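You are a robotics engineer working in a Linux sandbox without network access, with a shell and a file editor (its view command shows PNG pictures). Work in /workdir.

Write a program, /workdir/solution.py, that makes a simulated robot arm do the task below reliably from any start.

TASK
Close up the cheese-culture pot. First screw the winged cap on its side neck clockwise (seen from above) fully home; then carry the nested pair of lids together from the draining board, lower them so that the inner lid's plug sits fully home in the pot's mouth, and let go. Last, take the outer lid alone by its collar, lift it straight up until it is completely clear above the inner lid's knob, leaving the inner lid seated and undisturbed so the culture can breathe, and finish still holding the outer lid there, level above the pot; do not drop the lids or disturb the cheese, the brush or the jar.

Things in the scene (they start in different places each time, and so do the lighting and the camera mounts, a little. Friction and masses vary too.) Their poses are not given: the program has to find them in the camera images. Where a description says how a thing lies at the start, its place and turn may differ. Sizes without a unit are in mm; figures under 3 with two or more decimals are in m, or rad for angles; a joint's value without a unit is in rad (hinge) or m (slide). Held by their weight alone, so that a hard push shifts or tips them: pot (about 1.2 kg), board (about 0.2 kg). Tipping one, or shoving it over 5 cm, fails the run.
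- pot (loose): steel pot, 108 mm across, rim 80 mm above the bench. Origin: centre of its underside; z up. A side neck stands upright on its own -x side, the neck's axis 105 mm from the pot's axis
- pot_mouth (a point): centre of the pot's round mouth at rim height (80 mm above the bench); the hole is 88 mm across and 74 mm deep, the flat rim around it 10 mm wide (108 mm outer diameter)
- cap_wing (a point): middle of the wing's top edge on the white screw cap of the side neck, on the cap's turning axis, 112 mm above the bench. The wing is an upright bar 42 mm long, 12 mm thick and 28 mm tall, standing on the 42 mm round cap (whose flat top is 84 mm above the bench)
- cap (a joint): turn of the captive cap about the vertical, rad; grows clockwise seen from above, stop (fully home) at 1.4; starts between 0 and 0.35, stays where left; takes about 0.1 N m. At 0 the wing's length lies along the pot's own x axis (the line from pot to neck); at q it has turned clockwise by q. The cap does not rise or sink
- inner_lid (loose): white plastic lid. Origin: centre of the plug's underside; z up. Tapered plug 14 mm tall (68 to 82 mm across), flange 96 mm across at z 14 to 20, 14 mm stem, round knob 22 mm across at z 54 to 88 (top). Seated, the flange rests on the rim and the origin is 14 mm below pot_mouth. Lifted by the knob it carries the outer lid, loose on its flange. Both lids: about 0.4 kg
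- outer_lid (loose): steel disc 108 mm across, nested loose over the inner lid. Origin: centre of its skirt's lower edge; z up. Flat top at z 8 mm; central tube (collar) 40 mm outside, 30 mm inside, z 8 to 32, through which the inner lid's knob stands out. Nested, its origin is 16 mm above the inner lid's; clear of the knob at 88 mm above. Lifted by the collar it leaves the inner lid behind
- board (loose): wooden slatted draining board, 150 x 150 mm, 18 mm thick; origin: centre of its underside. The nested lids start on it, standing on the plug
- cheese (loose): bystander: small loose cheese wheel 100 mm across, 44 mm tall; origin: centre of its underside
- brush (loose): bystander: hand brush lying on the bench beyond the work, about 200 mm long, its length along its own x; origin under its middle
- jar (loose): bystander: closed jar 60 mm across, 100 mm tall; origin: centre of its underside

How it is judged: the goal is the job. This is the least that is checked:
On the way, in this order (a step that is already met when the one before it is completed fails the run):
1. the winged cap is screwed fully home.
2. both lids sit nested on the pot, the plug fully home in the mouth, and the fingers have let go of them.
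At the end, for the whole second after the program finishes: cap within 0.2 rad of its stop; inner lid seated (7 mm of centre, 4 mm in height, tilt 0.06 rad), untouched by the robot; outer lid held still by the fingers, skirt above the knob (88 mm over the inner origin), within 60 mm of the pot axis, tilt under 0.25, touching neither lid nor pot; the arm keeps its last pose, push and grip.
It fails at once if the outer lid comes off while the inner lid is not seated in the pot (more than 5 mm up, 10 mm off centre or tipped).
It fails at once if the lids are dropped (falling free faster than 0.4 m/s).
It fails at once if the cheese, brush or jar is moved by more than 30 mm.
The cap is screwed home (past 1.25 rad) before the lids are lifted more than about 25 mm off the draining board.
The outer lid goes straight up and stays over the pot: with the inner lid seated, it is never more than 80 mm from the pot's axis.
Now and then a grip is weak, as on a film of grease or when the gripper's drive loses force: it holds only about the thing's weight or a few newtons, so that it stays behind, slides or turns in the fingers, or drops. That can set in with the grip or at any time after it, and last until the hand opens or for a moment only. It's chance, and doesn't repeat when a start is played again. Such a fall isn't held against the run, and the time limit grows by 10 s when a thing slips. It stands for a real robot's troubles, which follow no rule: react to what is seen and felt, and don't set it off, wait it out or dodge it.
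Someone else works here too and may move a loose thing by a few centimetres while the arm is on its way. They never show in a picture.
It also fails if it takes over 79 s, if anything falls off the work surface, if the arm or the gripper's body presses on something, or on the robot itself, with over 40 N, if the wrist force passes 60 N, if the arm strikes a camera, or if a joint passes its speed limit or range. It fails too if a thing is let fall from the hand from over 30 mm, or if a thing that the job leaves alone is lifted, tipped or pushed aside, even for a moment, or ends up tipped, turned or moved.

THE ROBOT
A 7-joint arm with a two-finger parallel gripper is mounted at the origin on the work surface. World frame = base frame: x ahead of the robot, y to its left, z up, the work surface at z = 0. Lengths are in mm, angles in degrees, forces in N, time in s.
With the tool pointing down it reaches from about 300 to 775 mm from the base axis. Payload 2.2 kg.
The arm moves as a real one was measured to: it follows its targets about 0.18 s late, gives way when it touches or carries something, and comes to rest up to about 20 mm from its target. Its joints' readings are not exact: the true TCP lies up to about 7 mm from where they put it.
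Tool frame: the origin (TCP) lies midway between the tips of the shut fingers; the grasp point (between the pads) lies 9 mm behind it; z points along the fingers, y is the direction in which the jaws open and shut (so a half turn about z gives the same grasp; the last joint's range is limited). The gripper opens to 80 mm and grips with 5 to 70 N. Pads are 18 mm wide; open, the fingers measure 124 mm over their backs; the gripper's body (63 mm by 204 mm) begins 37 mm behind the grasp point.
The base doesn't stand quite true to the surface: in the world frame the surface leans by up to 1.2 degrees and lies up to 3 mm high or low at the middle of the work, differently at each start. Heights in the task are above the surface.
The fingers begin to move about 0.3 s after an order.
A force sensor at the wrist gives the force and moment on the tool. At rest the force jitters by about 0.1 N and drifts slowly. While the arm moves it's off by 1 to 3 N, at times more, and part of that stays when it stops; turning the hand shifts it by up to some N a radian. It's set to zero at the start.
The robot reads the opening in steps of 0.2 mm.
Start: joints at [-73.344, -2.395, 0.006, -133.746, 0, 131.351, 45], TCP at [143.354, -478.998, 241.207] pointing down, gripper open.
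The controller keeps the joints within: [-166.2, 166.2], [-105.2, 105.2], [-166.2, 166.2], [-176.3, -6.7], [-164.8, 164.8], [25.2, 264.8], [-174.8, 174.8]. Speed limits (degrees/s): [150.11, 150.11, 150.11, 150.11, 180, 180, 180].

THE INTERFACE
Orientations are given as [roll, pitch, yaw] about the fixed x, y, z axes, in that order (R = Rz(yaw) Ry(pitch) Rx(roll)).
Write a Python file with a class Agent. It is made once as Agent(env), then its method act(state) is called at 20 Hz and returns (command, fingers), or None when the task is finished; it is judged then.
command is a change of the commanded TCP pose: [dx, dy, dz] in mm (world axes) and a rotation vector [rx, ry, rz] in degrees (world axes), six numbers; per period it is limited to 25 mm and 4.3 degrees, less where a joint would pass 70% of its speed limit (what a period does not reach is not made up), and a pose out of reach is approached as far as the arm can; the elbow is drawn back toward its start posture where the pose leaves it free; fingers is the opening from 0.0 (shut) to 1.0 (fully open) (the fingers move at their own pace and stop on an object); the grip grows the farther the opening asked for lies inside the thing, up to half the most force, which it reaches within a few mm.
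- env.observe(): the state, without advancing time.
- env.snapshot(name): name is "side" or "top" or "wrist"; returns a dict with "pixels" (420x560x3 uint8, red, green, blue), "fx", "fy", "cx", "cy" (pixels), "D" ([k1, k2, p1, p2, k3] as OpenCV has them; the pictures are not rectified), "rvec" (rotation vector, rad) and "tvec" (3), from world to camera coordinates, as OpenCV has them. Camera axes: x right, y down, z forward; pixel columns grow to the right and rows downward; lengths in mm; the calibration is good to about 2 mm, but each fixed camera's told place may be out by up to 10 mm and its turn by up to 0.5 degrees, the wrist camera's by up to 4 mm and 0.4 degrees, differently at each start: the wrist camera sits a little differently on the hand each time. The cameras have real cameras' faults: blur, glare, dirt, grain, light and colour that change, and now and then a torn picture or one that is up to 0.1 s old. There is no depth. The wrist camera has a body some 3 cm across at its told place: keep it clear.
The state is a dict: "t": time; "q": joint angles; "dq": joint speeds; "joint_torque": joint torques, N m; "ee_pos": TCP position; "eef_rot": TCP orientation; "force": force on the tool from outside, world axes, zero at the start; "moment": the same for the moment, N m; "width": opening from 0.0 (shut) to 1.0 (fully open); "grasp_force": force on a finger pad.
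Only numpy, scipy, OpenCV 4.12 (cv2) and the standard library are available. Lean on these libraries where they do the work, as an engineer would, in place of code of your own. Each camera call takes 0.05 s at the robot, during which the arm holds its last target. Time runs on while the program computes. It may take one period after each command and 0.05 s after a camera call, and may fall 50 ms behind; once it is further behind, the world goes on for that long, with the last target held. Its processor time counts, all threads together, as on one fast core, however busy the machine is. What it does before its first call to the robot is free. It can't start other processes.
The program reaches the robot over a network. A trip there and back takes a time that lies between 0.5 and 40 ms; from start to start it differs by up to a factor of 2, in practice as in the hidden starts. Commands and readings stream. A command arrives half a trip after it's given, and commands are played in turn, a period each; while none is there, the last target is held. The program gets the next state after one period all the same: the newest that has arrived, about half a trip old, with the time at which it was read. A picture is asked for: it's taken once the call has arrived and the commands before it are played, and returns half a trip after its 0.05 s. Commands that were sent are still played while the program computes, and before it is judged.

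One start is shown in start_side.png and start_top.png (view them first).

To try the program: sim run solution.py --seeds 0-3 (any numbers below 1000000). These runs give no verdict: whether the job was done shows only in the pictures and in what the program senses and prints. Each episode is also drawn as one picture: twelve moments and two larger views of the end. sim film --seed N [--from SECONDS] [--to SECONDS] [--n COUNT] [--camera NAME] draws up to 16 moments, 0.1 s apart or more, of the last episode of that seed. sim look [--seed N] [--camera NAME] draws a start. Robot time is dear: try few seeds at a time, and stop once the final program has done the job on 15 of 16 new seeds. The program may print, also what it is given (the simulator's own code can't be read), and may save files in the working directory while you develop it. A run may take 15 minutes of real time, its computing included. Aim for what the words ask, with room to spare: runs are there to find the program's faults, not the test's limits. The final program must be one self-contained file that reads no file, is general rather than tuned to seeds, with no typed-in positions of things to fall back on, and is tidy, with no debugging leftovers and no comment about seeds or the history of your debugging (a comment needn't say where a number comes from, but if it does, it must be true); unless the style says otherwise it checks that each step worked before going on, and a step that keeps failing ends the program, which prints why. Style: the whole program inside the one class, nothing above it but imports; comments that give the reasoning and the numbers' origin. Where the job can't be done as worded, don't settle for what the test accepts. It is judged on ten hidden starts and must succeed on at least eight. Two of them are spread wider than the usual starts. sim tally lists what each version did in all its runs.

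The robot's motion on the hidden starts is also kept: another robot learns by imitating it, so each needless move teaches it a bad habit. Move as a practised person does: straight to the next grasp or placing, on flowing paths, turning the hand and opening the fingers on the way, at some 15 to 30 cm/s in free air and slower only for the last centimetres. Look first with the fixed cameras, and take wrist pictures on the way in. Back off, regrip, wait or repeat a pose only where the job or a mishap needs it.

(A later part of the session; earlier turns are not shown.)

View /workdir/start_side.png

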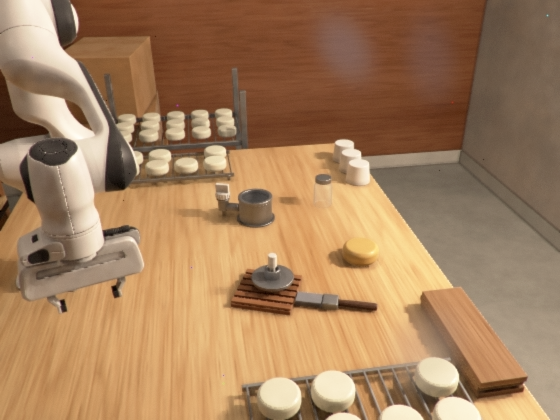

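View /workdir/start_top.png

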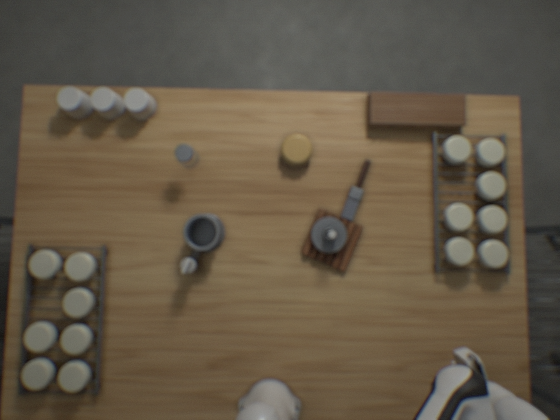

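View /workdir/a0.png

View /workdir/a1.png

```text
seed 0: ran (23.61 s, 0.07 s of it while the program computed)
  peaks (forces smoothed over 0.04 s; joint_speed as a share of its limit): {'wrist_N': 2.09, 'joint_speed': 0.6}
  printed:
    /workdir/d/m231518824.pkl
seed 1: ran (23.57 s, 0.08 s of it while the program computed)
  peaks (forces smoothed over 0.04 s; joint_speed as a share of its limit): {'wrist_N': 1.68, 'joint_speed': 0.37}
  printed:
    /workdir/d/m231602915.pkl
seed 0 drawn, picture: /workdir/pics/film_20_0.png
seed 1 drawn, picture: /workdir/pics/film_20_1.png
2 run
0.00 [ 143.3 -477.7  239.9] [-0.3 -0.3  0. ] -73.3 [180.    0.2 -73.3] [0. 0. 0.] 1.00
0.30 [ 145.5 -475.4  239.8] [-2.4 -2.7  0.1] -73.2 [-180.     0.2  -73.3] [-0.1 -0.  -0.1] 1.00
0.40 [ 149.6 -470.8  239.7] [-6.5 -7.2  0.2] -72.9 [-180.     0.2  -73.3] [-0.   0.   0.2] 1.00
0.50 [ 155.5 -464.2  239.5] [-12.2 -13.3  -0. ] -72.5 [-180.     0.2  -73.3] [-0.3 -0.3  0.1] 1.00
0.60 [ 163.1 -455.8  239.3] [-17.7 -19.8  -1.1] -71.9 [180.    0.4 -73. ] [-0.9 -0.4  0. ] 1.00
0.70 [ 172.3 -445.7  239. ] [-22.  -26.2  -2.9] -71.3 [180.    0.7 -72.3] [-1.2 -0.3 -0. ] 1.00
0.86 [ 182.9 -434.   238.7] [-20.7 -27.9  -5.6] -70.5 [179.9   1.2 -71. ] [ 0.5 -0.9 -0.3] 1.00
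0.96 [ 194.7 -420.9  238.4] [-25.5 -34.1  -5.7] -69.7 [179.9   1.3 -70.4] [-1.  -0.7 -0.2] 1.00
1.06 [ 207.6 -406.6  238. ] [-30.1 -39.6  -5.3] -68.8 [179.8   1.4 -69.7] [-0.8  0.1 -0.1] 1.00
1.16 [ 221.5 -391.3  237.6] [-33.  -43.5  -5. ] -67.8 [179.7   1.4 -68.9] [-0.3 -0.3 -0. ] 1.00
1.26 [ 236.2 -375.   237.1] [-34.3 -45.9  -4.6] -66.8 [179.6   1.4 -68. ] [-0.8 -0.1 -0.1] 1.00
1.43 [ 251.5 -358.1  236.7] [-26.5 -37.9  -4.2] -65.7 [179.6   1.4 -66.5] [ 0.8  0.6 -1.1] 1.00
1.52 [ 267.4 -340.5  236.2] [-32.6 -43.7  -3.6] -64.6 [179.5   1.3 -65.7] [-1.2  0.3  0.4] 1.00
1.62 [ 283.6 -322.6  235.7] [-37.5 -48.6  -3.5] -63.4 [179.6   1.4 -64.9] [-0.8  0.3  0.9] 1.00
1.73 [ 300.1 -304.4  235.2] [-39.1 -50.7  -3.6] -62.3 [179.7   1.4 -63.9] [-0.4  0.6 -0.5] 1.00
1.82 [ 316.6 -286.1  234.7] [-38.6 -50.6  -3.6] -61.1 [179.7   1.4 -62.8] [-0.5  0.2  0.2] 1.00
1.99 [ 333.  -267.9  234.2] [-27.9 -38.1  -3.5] -59.9 [179.5   1.3 -60.9] [ 0.8  1.6 -0.1] 1.00
2.09 [ 349.2 -250.   233.7] [-33.7 -43.1  -3.1] -58.8 [179.5   1.2 -60.1] [-0.7  0.1 -0.2] 1.00
2.19 [ 365.1 -232.5  233.3] [-37.6 -47.   -2.8] -57.7 [179.5   1.2 -59.2] [-1.4 -0.5 -0.4] 1.00
2.29 [ 380.4 -215.5  232.8] [-38.7 -47.   -2.6] -56.6 [179.5   1.1 -58.1] [-0.2  0.2  0.3] 1.00
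2.39 [ 395.1 -199.2  232.4] [-38.6 -44.   -2.4] -55.5 [179.4   0.9 -57. ] [-0.8 -0.6 -0.7] 1.00
2.56 [ 409.  -183.9  231.9] [-32.  -28.8  -2.2] -54.6 [179.2   0.5 -55.3] [0.  1.3 0.4] 1.00
2.66 [ 421.9 -169.6  231.5] [-37.4 -31.3  -1.5] -53.6 [179.1   0.3 -54.5] [-1.   0.2 -0.2] 1.00
2.76 [ 433.7 -156.5  231.2] [-40.3 -33.   -0.2] -52.8 [179.1   0.1 -53.8] [-0.4  0.8 -0.9] 1.00
2.86 [ 444.3 -144.9  230.9] [-39.3 -31.2   0.8] -52.1 [179.3   0.  -53. ] [-1.  -0.4  0.3] 1.00
2.96 [ 453.5 -134.7  230.6] [-36.1 -26.9   1.2] -51.4 [179.5   0.  -52.3] [-1.   0.4  0.4] 1.00
3.12 [ 461.1 -126.3  230.4] [-25.9 -14.5   0.5] -50.9 [180.    0.3 -51.2] [-0.2  1.  -0.4] 1.00
3.23 [ 467.1 -119.7  230.2] [-25.2 -14.2  -0.1] -50.5 [-179.9    0.5  -50.8] [-0.9 -0.7  0.3] 1.00
3.33 [ 471.2 -115.2  230.1] [-23.  -12.9  -0.4] -50.2 [-179.8    0.5  -50.4] [-0.4 -0.8 -0.3] 1.00
3.42 [ 473.3 -112.8  230. ] [-18.6  -8.7  -0.6] -50.0 [-179.8    0.5  -50. ] [-1.1 -0.1  0.2] 1.00
3.52 [ 473.6 -112.5  230. ] [-13.3  -2.6  -1. ] -50.0 [-179.8    0.5  -49.6] [-0.2  0.4 -0.7] 1.00
3.68 [ 473.6 -112.5  230. ] [-8.2  3.1 -1.6] -50.0 [-179.7    0.5  -49.2] [-0.7  0.5 -0. ] 1.00
3.78 [ 473.6 -112.5  230. ] [-7.4  3.4 -1.8] -50.0 [-179.7    0.6  -49.2] [-0.9 -0.1 -0.1] 1.00
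3.88 [ 473.6 -112.5  230. ] [-7.4  2.5 -1.9] -50.0 [-179.7    0.6  -49.2] [-0.8 -0.2 -0.2] 1.00
3.98 [ 473.6 -112.5  230. ] [-7.5  1.8 -1.9] -50.0 [-179.7    0.6  -49.2] [-1.1  0.   0.1] 1.00
4.08 [ 473.6 -112.5  230. ] [-7.5  1.7 -1.8] -50.0 [-179.7    0.6  -49.2] [-1.1  0.1 -0.1] 1.00
4.18 [ 473.6 -112.5  230. ] [-7.5  1.8 -1.7] -50.0 [-179.7    0.6  -49.2] [-1.1  0.1 -0.2] 1.00
4.28 [ 473.6 -112.5  230. ] [-7.4  1.9 -1.7] -50.0 [-179.6    0.6  -49.2] [-0.9  0.2 -0.3] 1.00
4.38 [ 473.6 -112.5  230. ] [-7.4  2.  -1.7] -50.0 [-179.6    0.6  -49.2] [-1.   0.1 -0.2] 1.00
4.48 [ 473.6 -112.5  230. ] [-7.4  2.  -1.7] -50.0 [-179.6    0.6  -49.2] [-1.1  0.3 -0.2] 1.00
4.58 [ 473.6 -112.5  230. ] [-7.5  2.  -1.7] -50.0 [-179.6    0.6  -49.2] [-0.9  0.2 -0.2] 1.00
4.68 [ 473.6 -112.5  230. ] [-7.5  2.  -1.8] -50.0 [-179.6    0.6  -49.2] [-1.3  0.   0.1] 1.00
4.78 [ 473.6 -112.5  230. ] [-7.5  2.  -1.8] -50.0 [-179.6    0.6  -49.2] [-1.1  0.2 -0.4] 1.00
4.88 [ 473.6 -112.5  229. ] [-7.5  2.  -0.8] -50.0 [-179.6    0.6  -49.2] [-1.1  0.2 -0.2] 1.00
5.05 [ 473.6 -112.5  222.2] [-7.5  2.   6. ] -50.0 [-179.6    0.6  -49.2] [-1.2  0.1 -0.1] 1.00
5.15 [ 473.6 -112.5  211.2] [-7.6  2.  16.6] -50.0 [-179.6    0.7  -49.2] [-1.6 -0.  -0.1] 1.00
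5.25 [ 473.6 -112.5  198.8] [-7.1  1.8 26.7] -50.0 [-179.7    0.7  -49.2] [-1.3 -0.8  0.7] 1.00
5.35 [ 473.6 -112.5  187.8] [-5.3  1.4 31.8] -50.0 [-179.7    0.6  -49.2] [-0.8  0.3  1.5] 1.00
5.45 [ 473.6 -112.5  181. ] [-3.4  1.  28.3] -50.0 [-179.6    0.6  -49.2] [-1.1  0.1  0.7] 1.00
5.55 [ 473.6 -112.5  180. ] [-2.5  0.7 16.6] -50.0 [-179.7    0.8  -49.2] [-0.9  0.4  0.9] 1.00
5.65 [ 473.6 -112.5  180. ] [-2.3  0.6  5.2] -50.0 [-179.7    1.   -49.2] [-1.5  0.1 -0.2] 1.00
5.75 [ 473.6 -112.5  180. ] [-2.1  0.6 -1.4] -50.0 [-179.8    1.2  -49.2] [-0.7 -0.2 -0.5] 1.00
5.85 [ 473.6 -112.5  180. ] [-2.2  0.6 -3.1] -50.0 [-179.8    1.3  -49.2] [-1.   0.2 -0.6] 1.00
5.95 [ 473.6 -112.5  180. ] [-2.1  0.7 -3.1] -50.0 [-179.8    1.3  -49.2] [-0.6  0.   0.1] 1.00
6.05 [ 473.6 -112.5  180. ] [-2.   0.9 -3.1] -50.0 [-179.8    1.3  -49.2] [-1.1  0.1 -0. ] 1.00
6.15 [ 473.6 -112.5  180. ] [-2.   0.9 -3.1] -50.0 [-179.8    1.3  -49.2] [-0.8  0.2 -0.2] 1.00
6.25 [ 473.6 -112.5  179.2] [-2.   0.9 -2.4] -50.0 [-179.8    1.3  -49.2] [-1.   0.2 -0.1] 1.00
6.42 [ 473.6 -112.5  173.8] [-2.   0.8  3.1] -50.0 [-179.9    1.2  -49.2] [-0.9  0.3 -0.3] 1.00
6.52 [ 473.6 -112.5  165. ] [-1.9  0.7 11.9] -50.0 [-179.8    1.2  -49.2] [-1.1  0.  -0.2] 1.00
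6.62 [ 473.6 -112.5  155. ] [-1.5  0.6 21.2] -50.0 [-179.8    1.1  -49.2] [-1.   0.4  0.5] 1.00
6.72 [ 473.6 -112.5  146.2] [-1.4  0.5 25.9] -50.0 [-179.7    0.9  -49.2] [-0.7 -0.3  1. ] 1.00
6.82 [ 473.6 -112.5  140.8] [-1.6  0.5 23.2] -50.0 [-179.7    0.8  -49.2] [-0.7 -0.2  0.1] 1.00
6.92 [ 473.6 -112.5  140. ] [-2.   0.6 13.8] -50.0 [-179.7    0.9  -49.3] [-1.8  0.1  0.4] 1.00
7.02 [ 473.6 -112.5  140. ] [-2.2  0.6  4.7] -50.0 [-179.7    1.   -49.3] [-0.9 -0.1 -0.3] 1.00
7.12 [ 473.6 -112.5  140. ] [-2.4  0.6 -0.9] -50.0 [-179.8    1.2  -49.3] [-1.1  0.4 -0.3] 1.00
7.22 [ 473.6 -112.5  140. ] [-2.6  0.6 -2.5] -50.0 [-179.8    1.2  -49.3] [-1.   0.2 -0.4] 1.00
7.32 [ 473.6 -112.5  140. ] [-2.5  0.7 -2.5] -50.0 [-179.9    1.2  -49.3] [-0.7  0.1  0.1] 1.00
7.42 [ 473.6 -112.5  140. ] [-2.5  0.7 -2.5] -50.0 [-179.9    1.2  -49.2] [-1.   0.2 -0.3] 1.00
7.52 [ 473.6 -112.5  140. ] [-2.5  0.7 -2.5] -50.0 [-179.9    1.2  -49.2] [-0.7  0.  -0.1] 1.00
7.62 [ 475.6 -112.5  140. ] [-4.5  0.7 -2.5] -50.0 [-179.9    1.2  -49.2] [-0.7  0.2 -0.1] 1.00
7.78 [ 475.6 -112.5  140. ] [-4.5  0.6 -2.5] -50.0 [-179.9    1.1  -49.2] [-0.5  0.2 -0.4] 1.00
7.88 [ 475.6 -112.5  140. ] [-4.4  0.7 -2.5] -50.0 [-179.9    1.1  -49.2] [-0.7 -0.1  0.1] 1.00
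7.98 [ 475.6 -112.5  140. ] [-4.3  0.8 -2.5] -50.0 [-179.9    1.1  -49.2] [-0.7  0.1 -0.3] 1.00
8.08 [ 475.6 -112.5  140. ] [-4.3  0.9 -2.5] -50.0 [-180.     1.1  -49.2] [-0.5  0.2 -0. ] 1.00
8.18 [ 475.6 -112.5  140. ] [-4.3  0.9 -2.5] -50.0 [-180.     1.1  -49.2] [-0.6  0.1 -0. ] 1.00
8.28 [ 475.6 -112.5  140. ] [-4.3  0.8 -2.5] -50.0 [-180.     1.   -49.2] [-0.8  0.1 -0.1] 1.00
8.38 [ 477.6 -112.5  140. ] [-6.3  0.8 -2.6] -50.0 [180.    1.  -49.2] [-0.9  0.2  0.1] 1.00
8.48 [ 477.6 -112.5  140. ] [-6.3  0.7 -2.5] -50.0 [180.    1.  -49.2] [-0.8  0.   0.2] 1.00
8.58 [ 477.6 -112.5  140. ] [-6.2  0.9 -2.5] -50.0 [180.    1.  -49.1] [-0.8  0.3 -0. ] 1.00
8.68 [ 477.6 -112.5  140. ] [-6.1  1.  -2.5] -50.0 [180.    1.  -49.1] [-1.   0.1 -0.1] 1.00
8.78 [ 477.6 -112.5  140. ] [-6.1  1.  -2.5] -50.0 [180.    1.  -49.1] [-0.8  0.2 -0. ] 1.00
8.88 [ 477.6 -112.5  140. ] [-6.1  1.  -2.5] -50.0 [180.    1.  -49.1] [-0.9  0.1 -0.1] 1.00
8.98 [ 477.6 -109.5  140. ] [-6.1 -2.1 -2.5] -50.0 [179.9   0.9 -49.1] [-1.1 -0.1  0.2] 1.00
9.08 [ 477.6 -109.5  140. ] [-6.1 -2.1 -2.6] -50.0 [179.9   0.9 -49.1] [-1.2 -0.1  0. ] 1.00
9.18 [ 477.6 -109.5  140. ] [-5.9 -1.3 -2.6] -50.0 [179.9   0.9 -49.1] [-1.  -0.2  0.2] 1.00
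9.28 [ 477.6 -109.5  140. ] [-5.6  0.1 -2.5] -50.0 [179.9   0.9 -49.1] [-0.9  0.1  0.2] 1.00
9.38 [ 477.6 -109.5  140. ] [-5.4  1.  -2.6] -50.0 [179.9   0.9 -49. ] [-0.6  0.4 -0.1] 1.00
9.48 [ 477.6 -109.5  140. ] [-5.4  1.1 -2.6] -50.0 [179.9   0.9 -49. ] [-0.8  0.  -0.1] 1.00
9.58 [ 477.6 -109.5  140. ] [-5.4  0.8 -2.6] -50.0 [179.9   0.9 -49.1] [-0.9 -0.1 -0.1] 1.00
9.68 [ 477.6 -109.5  143. ] [-5.5  0.6 -5.6] -50.0 [179.9   0.9 -49.1] [-0.9 -0.2 -0.1] 1.00
9.78 [ 477.6 -109.5  143. ] [-5.5  0.5 -5.6] -50.0 [179.9   0.9 -49.1] [-1.  -0.3 -0.2] 1.00
9.88 [ 477.6 -109.5  143. ] [-5.4  0.5 -5.5] -50.0 [179.9   0.9 -49.1] [-0.9 -0.3 -0.2] 1.00
9.98 [ 477.6 -109.5  143. ] [-5.2  0.5 -5.4] -50.0 [179.9   0.9 -49.1] [-1.  -0.1 -0. ] 1.00
10.08 [ 477.6 -109.5  143. ] [-5.2  0.5 -5.4] -50.0 [179.9   0.9 -49.1] [-0.9 -0.   0. ] 1.00
10.18 [ 477.6 -109.5  143. ] [-5.2  0.4 -5.4] -50.0 [179.8   0.8 -49.1] [-0.9 -0.2 -0.1] 1.00
10.28 [ 473.6 -109.5  143. ] [-1.2  0.4 -5.4] -50.0 [179.8   0.8 -49.1] [-0.8 -0.   0. ] 1.00
10.38 [ 473.6 -109.5  143. ] [-1.2  0.4 -5.4] -50.0 [179.8   0.8 -49.1] [-1.1 -0.2  0.1] 1.00
10.48 [ 473.6 -109.5  143. ] [-1.3  0.1 -5.4] -50.0 [179.8   0.8 -49.1] [-0.7  0.   0.1] 1.00
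10.58 [ 473.6 -109.5  143. ] [-1.4 -0.3 -5.4] -50.0 [179.8   0.8 -49.1] [-0.9 -0.1 -0. ] 1.00
10.68 [ 473.6 -109.5  143. ] [-1.4 -0.6 -5.4] -50.0 [179.8   0.8 -49.2] [-0.7  0.   0.2] 1.00
10.78 [ 473.6 -109.5  143. ] [-1.4 -0.6 -5.4] -50.0 [179.8   0.8 -49.2] [-1.  -0.2  0.2] 1.00
10.88 [ 473.6 -109.5  143. ] [-1.4 -0.5 -5.4] -50.0 [179.8   0.8 -49.2] [-0.9  0.1  0.4] 1.00
10.98 [ 473.6 -109.6  143.3] [-1.4 -0.5 -5.7] -51.0 [179.8   0.8 -49.2] [-0.7  0.1  0.1] 1.00
11.08 [ 473.6 -109.7  144.1] [-1.4 -0.3 -6.5] -53.8 [179.8   0.8 -49.2] [-0.9 -0.1 -0.2] 1.00
11.18 [ 473.6 -109.9  145.3] [-1.5 -0.3 -7.7] -58.1 [179.8   0.8 -49.8] [-1.1  0.2 -0.5] 1.00
11.28 [ 473.6 -110.2  146.8] [-1.6 -0.4 -9.2] -63.5 [179.7   0.8 -51.9] [-1.2 -0.1 -0.1] 1.00
11.38 [ 473.6 -110.5  148.6] [ -1.6  -0.2 -11. ] -69.8 [179.6   0.7 -55.4] [-1.  -0.2 -0.2] 1.00
11.48 [ 473.6 -110.8  150.5] [ -1.5  -0.  -12.6] -76.5 [179.6   0.6 -60.1] [-0.7  0.2 -1. ] 1.00
11.58 [ 473.6 -111.2  152.5] [ -1.1   0.1 -13.5] -83.5 [179.6   0.5 -65.8] [-0.7  0.3 -0.4] 1.00
11.68 [ 473.6 -111.5  154.4] [ -0.5   0.1 -13.8] -90.2 [179.7   0.3 -72.1] [-0.1 -0.7  0.8] 1.00
11.78 [ 473.6 -111.8  156.2] [  0.1  -0.1 -13.7] -96.5 [179.8   0.1 -78.7] [ 0.6 -0.7 -0. ] 1.00
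11.88 [ 473.6 -112.1  157.7] [  0.7  -0.3 -13.4] -101.9 [180.   -0.  -85.4] [-0.  -0.9 -0.6] 1.00
11.98 [ 473.6 -112.3  158.9] [  0.7  -0.5 -13. ] -106.2 [-179.9   -0.1  -91.8] [ 0.9 -0.4  0. ] 1.00
12.08 [ 473.6 -112.5  159.7] [  0.6  -0.6 -12.2] -109.0 [-179.9   -0.1  -97.5] [ 1.  -0.1 -0.3] 1.00
12.18 [ 473.6 -112.5  160. ] [  0.4  -0.9 -11.1] -110.0 [-179.9   -0.1 -102.2] [ 1.  -0.3 -0. ] 1.00
12.28 [ 473.6 -112.5  160. ] [  0.2  -1.1 -10. ] -110.0 [-179.9   -0.1 -105.7] [ 0.8 -0.2 -0.4] 1.00
12.38 [ 473.6 -112.5  160. ] [ 0.1 -1.3 -9.3] -110.0 [-179.9   -0.1 -107.5] [ 0.6 -0.2 -0.1] 1.00
12.48 [ 473.6 -112.5  160. ] [ 0.1 -1.5 -9.1] -110.0 [-179.9   -0.1 -108.3] [ 1.1 -0.3  0. ] 1.00
12.58 [ 473.6 -112.5  160. ] [ 0.  -1.5 -9.2] -110.0 [-179.9   -0.1 -108.6] [ 1.3 -0.3 -0.3] 1.00
12.68 [ 473.6 -112.5  160. ] [ 0.  -1.5 -9.2] -110.0 [-179.9   -0.1 -108.7] [ 1.2 -0.4 -0.3] 1.00
12.85 [ 475.8 -114.4  160.8] [ -2.2   0.4 -10. ] -110.0 [-179.9   -0.1 -108.7] [ 1.1 -0.4 -0.2] 1.00
12.95 [ 481.9 -119.5  163.1] [ -8.3   5.5 -12.3] -110.0 [-179.9   -0.1 -108.7] [ 1.  -0.3 -0.3] 1.00
13.05 [ 490.9 -127.1  166.5] [-17.   12.8 -15.3] -110.0 [-179.9   -0.1 -108.8] [ 0.9 -0.3 -0.5] 1.00
13.15 [ 501.9 -136.3  170.6] [-25.7  20.1 -16.7] -110.0 [-179.8   -0.1 -108.9] [ 1.1 -0.4 -0.8] 1.00
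13.25 [ 513.8 -146.3  175. ] [-32.5  25.8 -15.3] -110.0 [-179.7   -0.1 -109.2] [ 0.5  0.1 -0.4] 1.00
13.35 [ 525.7 -156.2  179.4] [-36.3  29.1 -12.4] -110.0 [-179.5   -0.1 -109.7] [ 1.4 -0.3  0.3] 1.00
13.45 [ 536.6 -165.4  183.5] [-37.   29.6  -9.9] -110.0 [-179.3   -0.2 -110.3] [0.6 0.5 1.3] 1.00
13.55 [ 545.6 -173.   186.9] [-34.6  27.2  -8. ] -110.0 [-179.3   -0.3 -110.6] [0.7 0.  0.1] 1.00
13.65 [ 551.7 -178.1  189.2] [-29.5  22.2  -6.6] -110.0 [-179.3   -0.4 -110.7] [ 0.5 -0.6 -0.4] 1.00
13.75 [ 554. -180.  190.] [-21.5  15.   -4.8] -110.0 [-179.3   -0.5 -110.7] [ 1.  -0.5  0.3] 1.00
13.85 [ 554. -180.  190.] [-13.2   8.   -3.3] -110.0 [-179.4   -0.5 -110.7] [ 0.9 -0.8  0.5] 1.00
13.95 [ 554. -180.  190.] [-7.8  3.9 -3. ] -110.0 [-179.5   -0.6 -110.8] [ 0.5 -0.9  0.3] 1.00
14.05 [ 554. -180.  190.] [-5.2  2.5 -3.5] -110.0 [-179.5   -0.6 -110.8] [ 1.  -0.3 -0.2] 1.00
14.15 [ 554. -180.  190.] [-4.5  2.3 -4. ] -110.0 [-179.6   -0.6 -110.8] [ 0.9 -0.1 -0.2] 1.00
14.25 [ 554. -180.  190.] [-4.5  2.3 -4.1] -110.0 [-179.6   -0.6 -110.8] [ 0.9 -0.4  0.1] 1.00
14.42 [ 554.3 -176.3  190.1] [-4.8 -1.5 -4.1] -110.0 [-179.6   -0.6 -110.8] [ 0.9 -0.2  0.1] 1.00
14.52 [ 555.3 -165.6  190.3] [ -5.8 -12.2  -4.3] -110.0 [-179.6   -0.6 -110.8] [ 0.8 -0.5 -0.1] 1.00
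14.62 [ 556.9 -148.7  190.6] [ -7.1 -28.3  -4.6] -110.0 [-179.6   -0.6 -110.7] [ 0.7 -1.3 -0.1] 1.00
14.72 [ 559.  -126.3  191. ] [ -7.8 -45.7  -5.2] -110.0 [-179.6   -0.5 -110.2] [ 0.6 -1.9  0. ] 1.00
14.82 [561.5 -99.4 191.6] [ -7.2 -61.8  -5.8] -110.0 [-179.7   -0.3 -109.5] [ 0.2 -1.4  0.3] 1.00
14.98 [564.4 -68.5 192.2] [ -1.4 -57.4  -6.6] -110.0 [-179.8    0.  -109.1] [ 0.3 -0.1 -0.7] 1.00
15.08 [567.5 -34.6 192.8] [ -0.3 -68.1  -7.7] -110.0 [-179.9    0.2 -109. ] [0.5 0.6 0. ] 1.00
15.18 [570.9   1.6 193.5] [ -0.6 -81.5  -9. ] -110.0 [-180.     0.4 -109. ] [ 1.  -0.5 -0.2] 1.00
15.28 [574.4  39.4 194.3] [ -1.  -90.3  -9.8] -110.0 [ 179.9    0.6 -109.2] [ 1.2 -1.1 -0.2] 1.00
15.38 [578.  78. 195.] [ -2.5 -92.9 -10.4] -110.0 [ 179.8    0.9 -109.3] [ 1.5 -2.   0.3] 1.00
15.55 [581.6 116.6 195.7] [ -7.  -65.5  -9.4] -110.0 [ 179.8    0.9 -109.2] [ 0.8 -0.2 -0.9] 1.00
15.65 [585.1 154.4 196.5] [-12.1 -72.1  -7.4] -110.0 [ 179.9    0.9 -109. ] [ 1.5 -1.  -0.5] 1.00
15.75 [588.5 190.6 197.2] [-15.7 -83.1  -4.9] -110.0 [ 179.9    0.9 -109.1] [ 1.8 -1.6 -0.2] 1.00
15.85 [591.6 224.5 197.8] [-16.9 -87.5  -2.7] -110.0 [ 180.     0.9 -109.2] [ 1.3 -1.1 -0.2] 1.00
15.95 [594.5 255.4 198.4] [-16.9 -84.9  -1.7] -110.0 [-179.9    0.7 -109.1] [ 1.1 -0.  -0. ] 1.00
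16.12 [597.  282.3 199. ] [-15.7 -55.7  -3.7] -110.0 [ 179.8    0.6 -109. ] [2.2 0.3 0.4] 1.00
16.22 [599.1 304.7 199.4] [-16.5 -51.3  -5.9] -110.0 [ 179.9    0.4 -108.7] [ 0.8  0.3 -0.5] 1.00
16.32 [600.7 321.6 199.7] [-16.1 -49.   -6.9] -110.0 [ 179.8    0.4 -108.9] [ 1.1 -0.4 -0.3] 1.00
16.42 [601.7 332.3 199.9] [-14.1 -41.6  -6.2] -110.0 [ 179.7    0.4 -109.2] [ 0.2 -1.7  0.2] 1.00
16.52 [602. 336. 200.] [-12.  -27.6  -5.1] -110.0 [ 179.7    0.4 -109.3] [0.7 0.6 0.5] 1.00
16.68 [602. 336. 200.] [-9.  -6.2 -4.9] -110.0 [-180.     0.2 -108.9] [0.1 0.7 0. ] 1.00
16.78 [602. 336. 200.] [-7.3 -1.7 -5.6] -110.0 [-179.8   -0.  -108.7] [ 0.8  0.2 -0.2] 1.00
16.88 [602. 336. 200.] [-5.4 -2.  -6.1] -110.0 [-179.6   -0.2 -108.8] [ 1.6 -0.6 -0.1] 1.00
16.98 [602. 336. 200.] [-4.1 -3.7 -5.8] -110.0 [-179.6   -0.2 -109. ] [ 1.3 -0.6  0.1] 1.00
17.08 [602. 336. 200.] [-3.5 -4.6 -5.2] -110.0 [-179.5   -0.2 -109.1] [ 1.1 -0.6  0.5] 1.00
17.18 [602. 336. 200.] [-3.3 -4.7 -5. ] -110.0 [-179.5   -0.2 -109.1] [ 0.8 -0.4  0. ] 1.00
17.28 [602. 336. 200.] [-3.3 -4.7 -4.9] -110.0 [-179.5   -0.2 -109.1] [ 0.9 -0.2  0. ] 1.00
17.38 [602. 336. 200.] [-3.3 -4.6 -4.9] -110.0 [-179.5   -0.2 -109.1] [ 1.1 -0.5 -0. ] 1.00
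17.48 [602. 336. 200.] [-3.3 -4.7 -4.9] -110.0 [-179.5   -0.2 -109.1] [ 0.8 -0.5 -0.3] 1.00
17.58 [602. 336. 200.] [-3.3 -4.7 -4.9] -110.0 [-179.5   -0.2 -109.1] [ 0.8 -0.5 -0.1] 1.00
17.68 [602. 336. 200.] [-3.3 -4.7 -4.9] -110.0 [-179.5   -0.2 -109.1] [ 0.6 -0.4 -0.2] 1.00
17.78 [602. 336. 200.] [-3.3 -4.7 -4.9] -110.0 [-179.5   -0.2 -109.1] [ 0.8 -0.6 -0.2] 1.00
17.88 [602. 336. 200.] [-3.3 -4.7 -4.9] -110.0 [-179.5   -0.2 -109.1] [ 0.7 -0.5 -0.2] 1.00
18.05 [602. 336. 197.] [-3.4 -4.7 -2. ] -110.0 [-179.5   -0.2 -109.1] [ 0.9 -0.6 -0.1] 1.00
18.15 [602.  336.  189.6] [-3.4 -4.7  5.4] -110.0 [-179.5   -0.2 -109.1] [ 1.  -0.6 -0. ] 1.00
18.25 [602. 336. 180.] [-3.5 -4.6 14.3] -110.0 [-179.6   -0.2 -109.1] [ 0.4 -0.9  0.2] 1.00
18.35 [602.  336.  170.4] [-4.2 -4.7 20.5] -110.0 [-179.8   -0.4 -109.2] [ 1.2 -0.6  0.7] 1.00
18.45 [602. 336. 163.] [-5.3 -5.2 21.1] -110.0 [ 179.8   -0.7 -109.4] [ 0.4 -0.5  0.4] 1.00
18.55 [602. 336. 160.] [-5.2 -5.5 14.9] -110.0 [ 179.7   -1.  -109.6] [ 0.4 -0.3  0.4] 1.00
18.65 [602. 336. 160.] [-4.7 -5.7  5.4] -110.0 [ 179.8   -1.2 -109.8] [ 0.8 -0.1 -1.1] 1.00
18.75 [602. 336. 160.] [-4.4 -5.8 -1.9] -110.0 [ 179.9   -1.4 -109.8] [ 1.  -0.7 -0.4] 1.00
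18.85 [602. 336. 160.] [-4.4 -5.9 -5.1] -110.0 [ 179.9   -1.6 -109.8] [ 1.  -0.4 -0.7] 1.00
18.95 [602. 336. 160.] [-4.3 -5.9 -5.2] -110.0 [ 179.9   -1.5 -109.8] [ 1.4 -0.6 -0.2] 1.00
19.05 [602. 336. 160.] [-4.3 -5.9 -5.2] -110.0 [ 179.9   -1.5 -109.8] [ 1.4 -0.9 -0.2] 1.00
19.15 [602. 336. 160.] [-4.3 -5.9 -5.2] -110.0 [ 179.9   -1.5 -109.8] [ 1.4 -0.7 -0.1] 1.00
19.25 [602. 336. 160.] [-4.3 -5.9 -5.2] -110.0 [ 179.9   -1.5 -109.8] [ 1.1 -0.5 -0.1] 1.00
19.42 [602.  336.  157.4] [-4.3 -5.8 -2.6] -110.0 [ 179.9   -1.5 -109.8] [ 1.1 -0.8  0. ] 1.00
19.52 [602.  336.  150.9] [-4.3 -5.8  3.9] -110.0 [ 179.9   -1.5 -109.8] [ 1.1 -0.6  0. ] 1.00
19.62 [602.  336.  142.5] [-4.2 -5.7 12.2] -110.0 [ 179.9   -1.5 -109.9] [ 1.3 -0.5  0.1] 1.00
19.72 [602.  336.  134.1] [-4.1 -5.1 19. ] -110.0 [ 179.9   -1.4 -109.9] [ 0.6 -0.7  0.7] 1.00
19.82 [602.  336.  127.6] [-4.  -4.2 20.3] -110.0 [ 180.    -1.3 -110. ] [ 0.6 -1.   0.7] 1.00
19.92 [602. 336. 125.] [-3.9 -3.4 14.6] -110.0 [-180.    -1.4 -110.1] [ 0.9 -1.   0.2] 1.00
20.02 [602. 336. 125.] [-4.  -3.1  5.5] -110.0 [-179.9   -1.5 -110.2] [ 0.8 -0.3 -1.1] 1.00
20.12 [602. 336. 125.] [-4.1 -3.4 -1.4] -110.0 [-179.8   -1.7 -110.2] [ 1.  -0.7 -0.7] 1.00
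20.22 [602. 336. 125.] [-4.1 -3.7 -4.3] -110.0 [-179.8   -1.8 -110.2] [ 0.7 -0.7 -0.5] 1.00
20.32 [602. 336. 125.] [-4.  -3.8 -4.4] -110.0 [-179.8   -1.8 -110.2] [ 1.1 -0.7 -0.1] 1.00
20.42 [602. 336. 125.] [-3.8 -3.9 -4.4] -110.0 [-179.8   -1.7 -110.3] [ 1.  -0.7 -0.2] 1.00
20.52 [602. 336. 125.] [-3.8 -3.9 -4.4] -110.0 [-179.8   -1.7 -110.3] [ 1.  -0.8 -0.2] 1.00
20.62 [602. 336. 125.] [-3.8 -3.9 -4.4] -110.0 [-179.8   -1.7 -110.3] [ 1.1 -0.6 -0.2] 1.00
20.78 [602. 336. 125.] [-3.8 -4.  -4.4] -110.0 [-179.8   -1.7 -110.3] [ 1.  -0.7 -0.2] 1.00
20.88 [602. 336. 125.] [-3.8 -3.9 -4.4] -110.0 [-179.8   -1.7 -110.3] [ 1.1 -0.7  0. ] 1.00
20.98 [602. 336. 125.] [-3.8 -3.9 -4.4] -110.0 [-179.8   -1.7 -110.3] [ 1.1 -0.8  0.1] 1.00
21.08 [602. 336. 125.] [-3.8 -3.9 -4.4] -110.0 [-179.8   -1.7 -110.3] [ 1.1 -0.8 -0.2] 0.98
21.18 [602. 336. 125.] [-3.8 -3.9 -4.4] -110.0 [-179.8   -1.7 -110.3] [ 1.  -0.4 -0.1] 0.88
21.28 [602. 336. 125.] [-3.8 -3.9 -4.4] -110.0 [-179.8   -1.7 -110.3] [ 1.1 -0.4 -0.1] 0.76
21.38 [602. 336. 125.] [-3.8 -3.9 -4.4] -110.0 [-179.8   -1.7 -110.3] [ 1.1 -0.5 -0.2] 0.64
21.48 [602. 336. 125.] [-3.8 -3.9 -4.4] -110.0 [-179.8   -1.7 -110.3] [ 1.1 -0.6 -0. ] 0.52
21.58 [602. 336. 125.] [-3.8 -3.9 -4.4] -110.0 [-179.8   -1.7 -110.3] [ 1.  -0.6 -0.3] 0.39
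21.68 [602. 336. 125.] [-3.8 -3.9 -4.4] -110.0 [-179.8   -1.7 -110.3] [ 1.2 -0.5 -0.3] 0.27
21.78 [602. 336. 125.] [-3.8 -4.  -4.4] -110.0 [-179.8   -1.7 -110.3] [ 1.3 -0.6 -0. ] 0.14
21.88 [602. 336. 125.] [-3.8 -3.9 -4.4] -110.0 [-179.8   -1.7 -110.3] [ 1.1 -0.5  0.2] 0.03
21.98 [602. 336. 125.] [-3.8 -4.  -4.4] -110.0 [-179.8   -1.7 -110.3] [ 1.1 -0.5 -0. ] 0.01
22.08 [602. 336. 125.] [-3.8 -3.9 -4.4] -110.0 [-179.8   -1.7 -110.3] [ 1.1 -0.5 -0. ] 0.01
22.18 [602. 336. 125.] [-3.8 -4.  -4.4] -110.0 [-179.8   -1.7 -110.3] [ 1.1 -0.4 -0.2] 0.01
```

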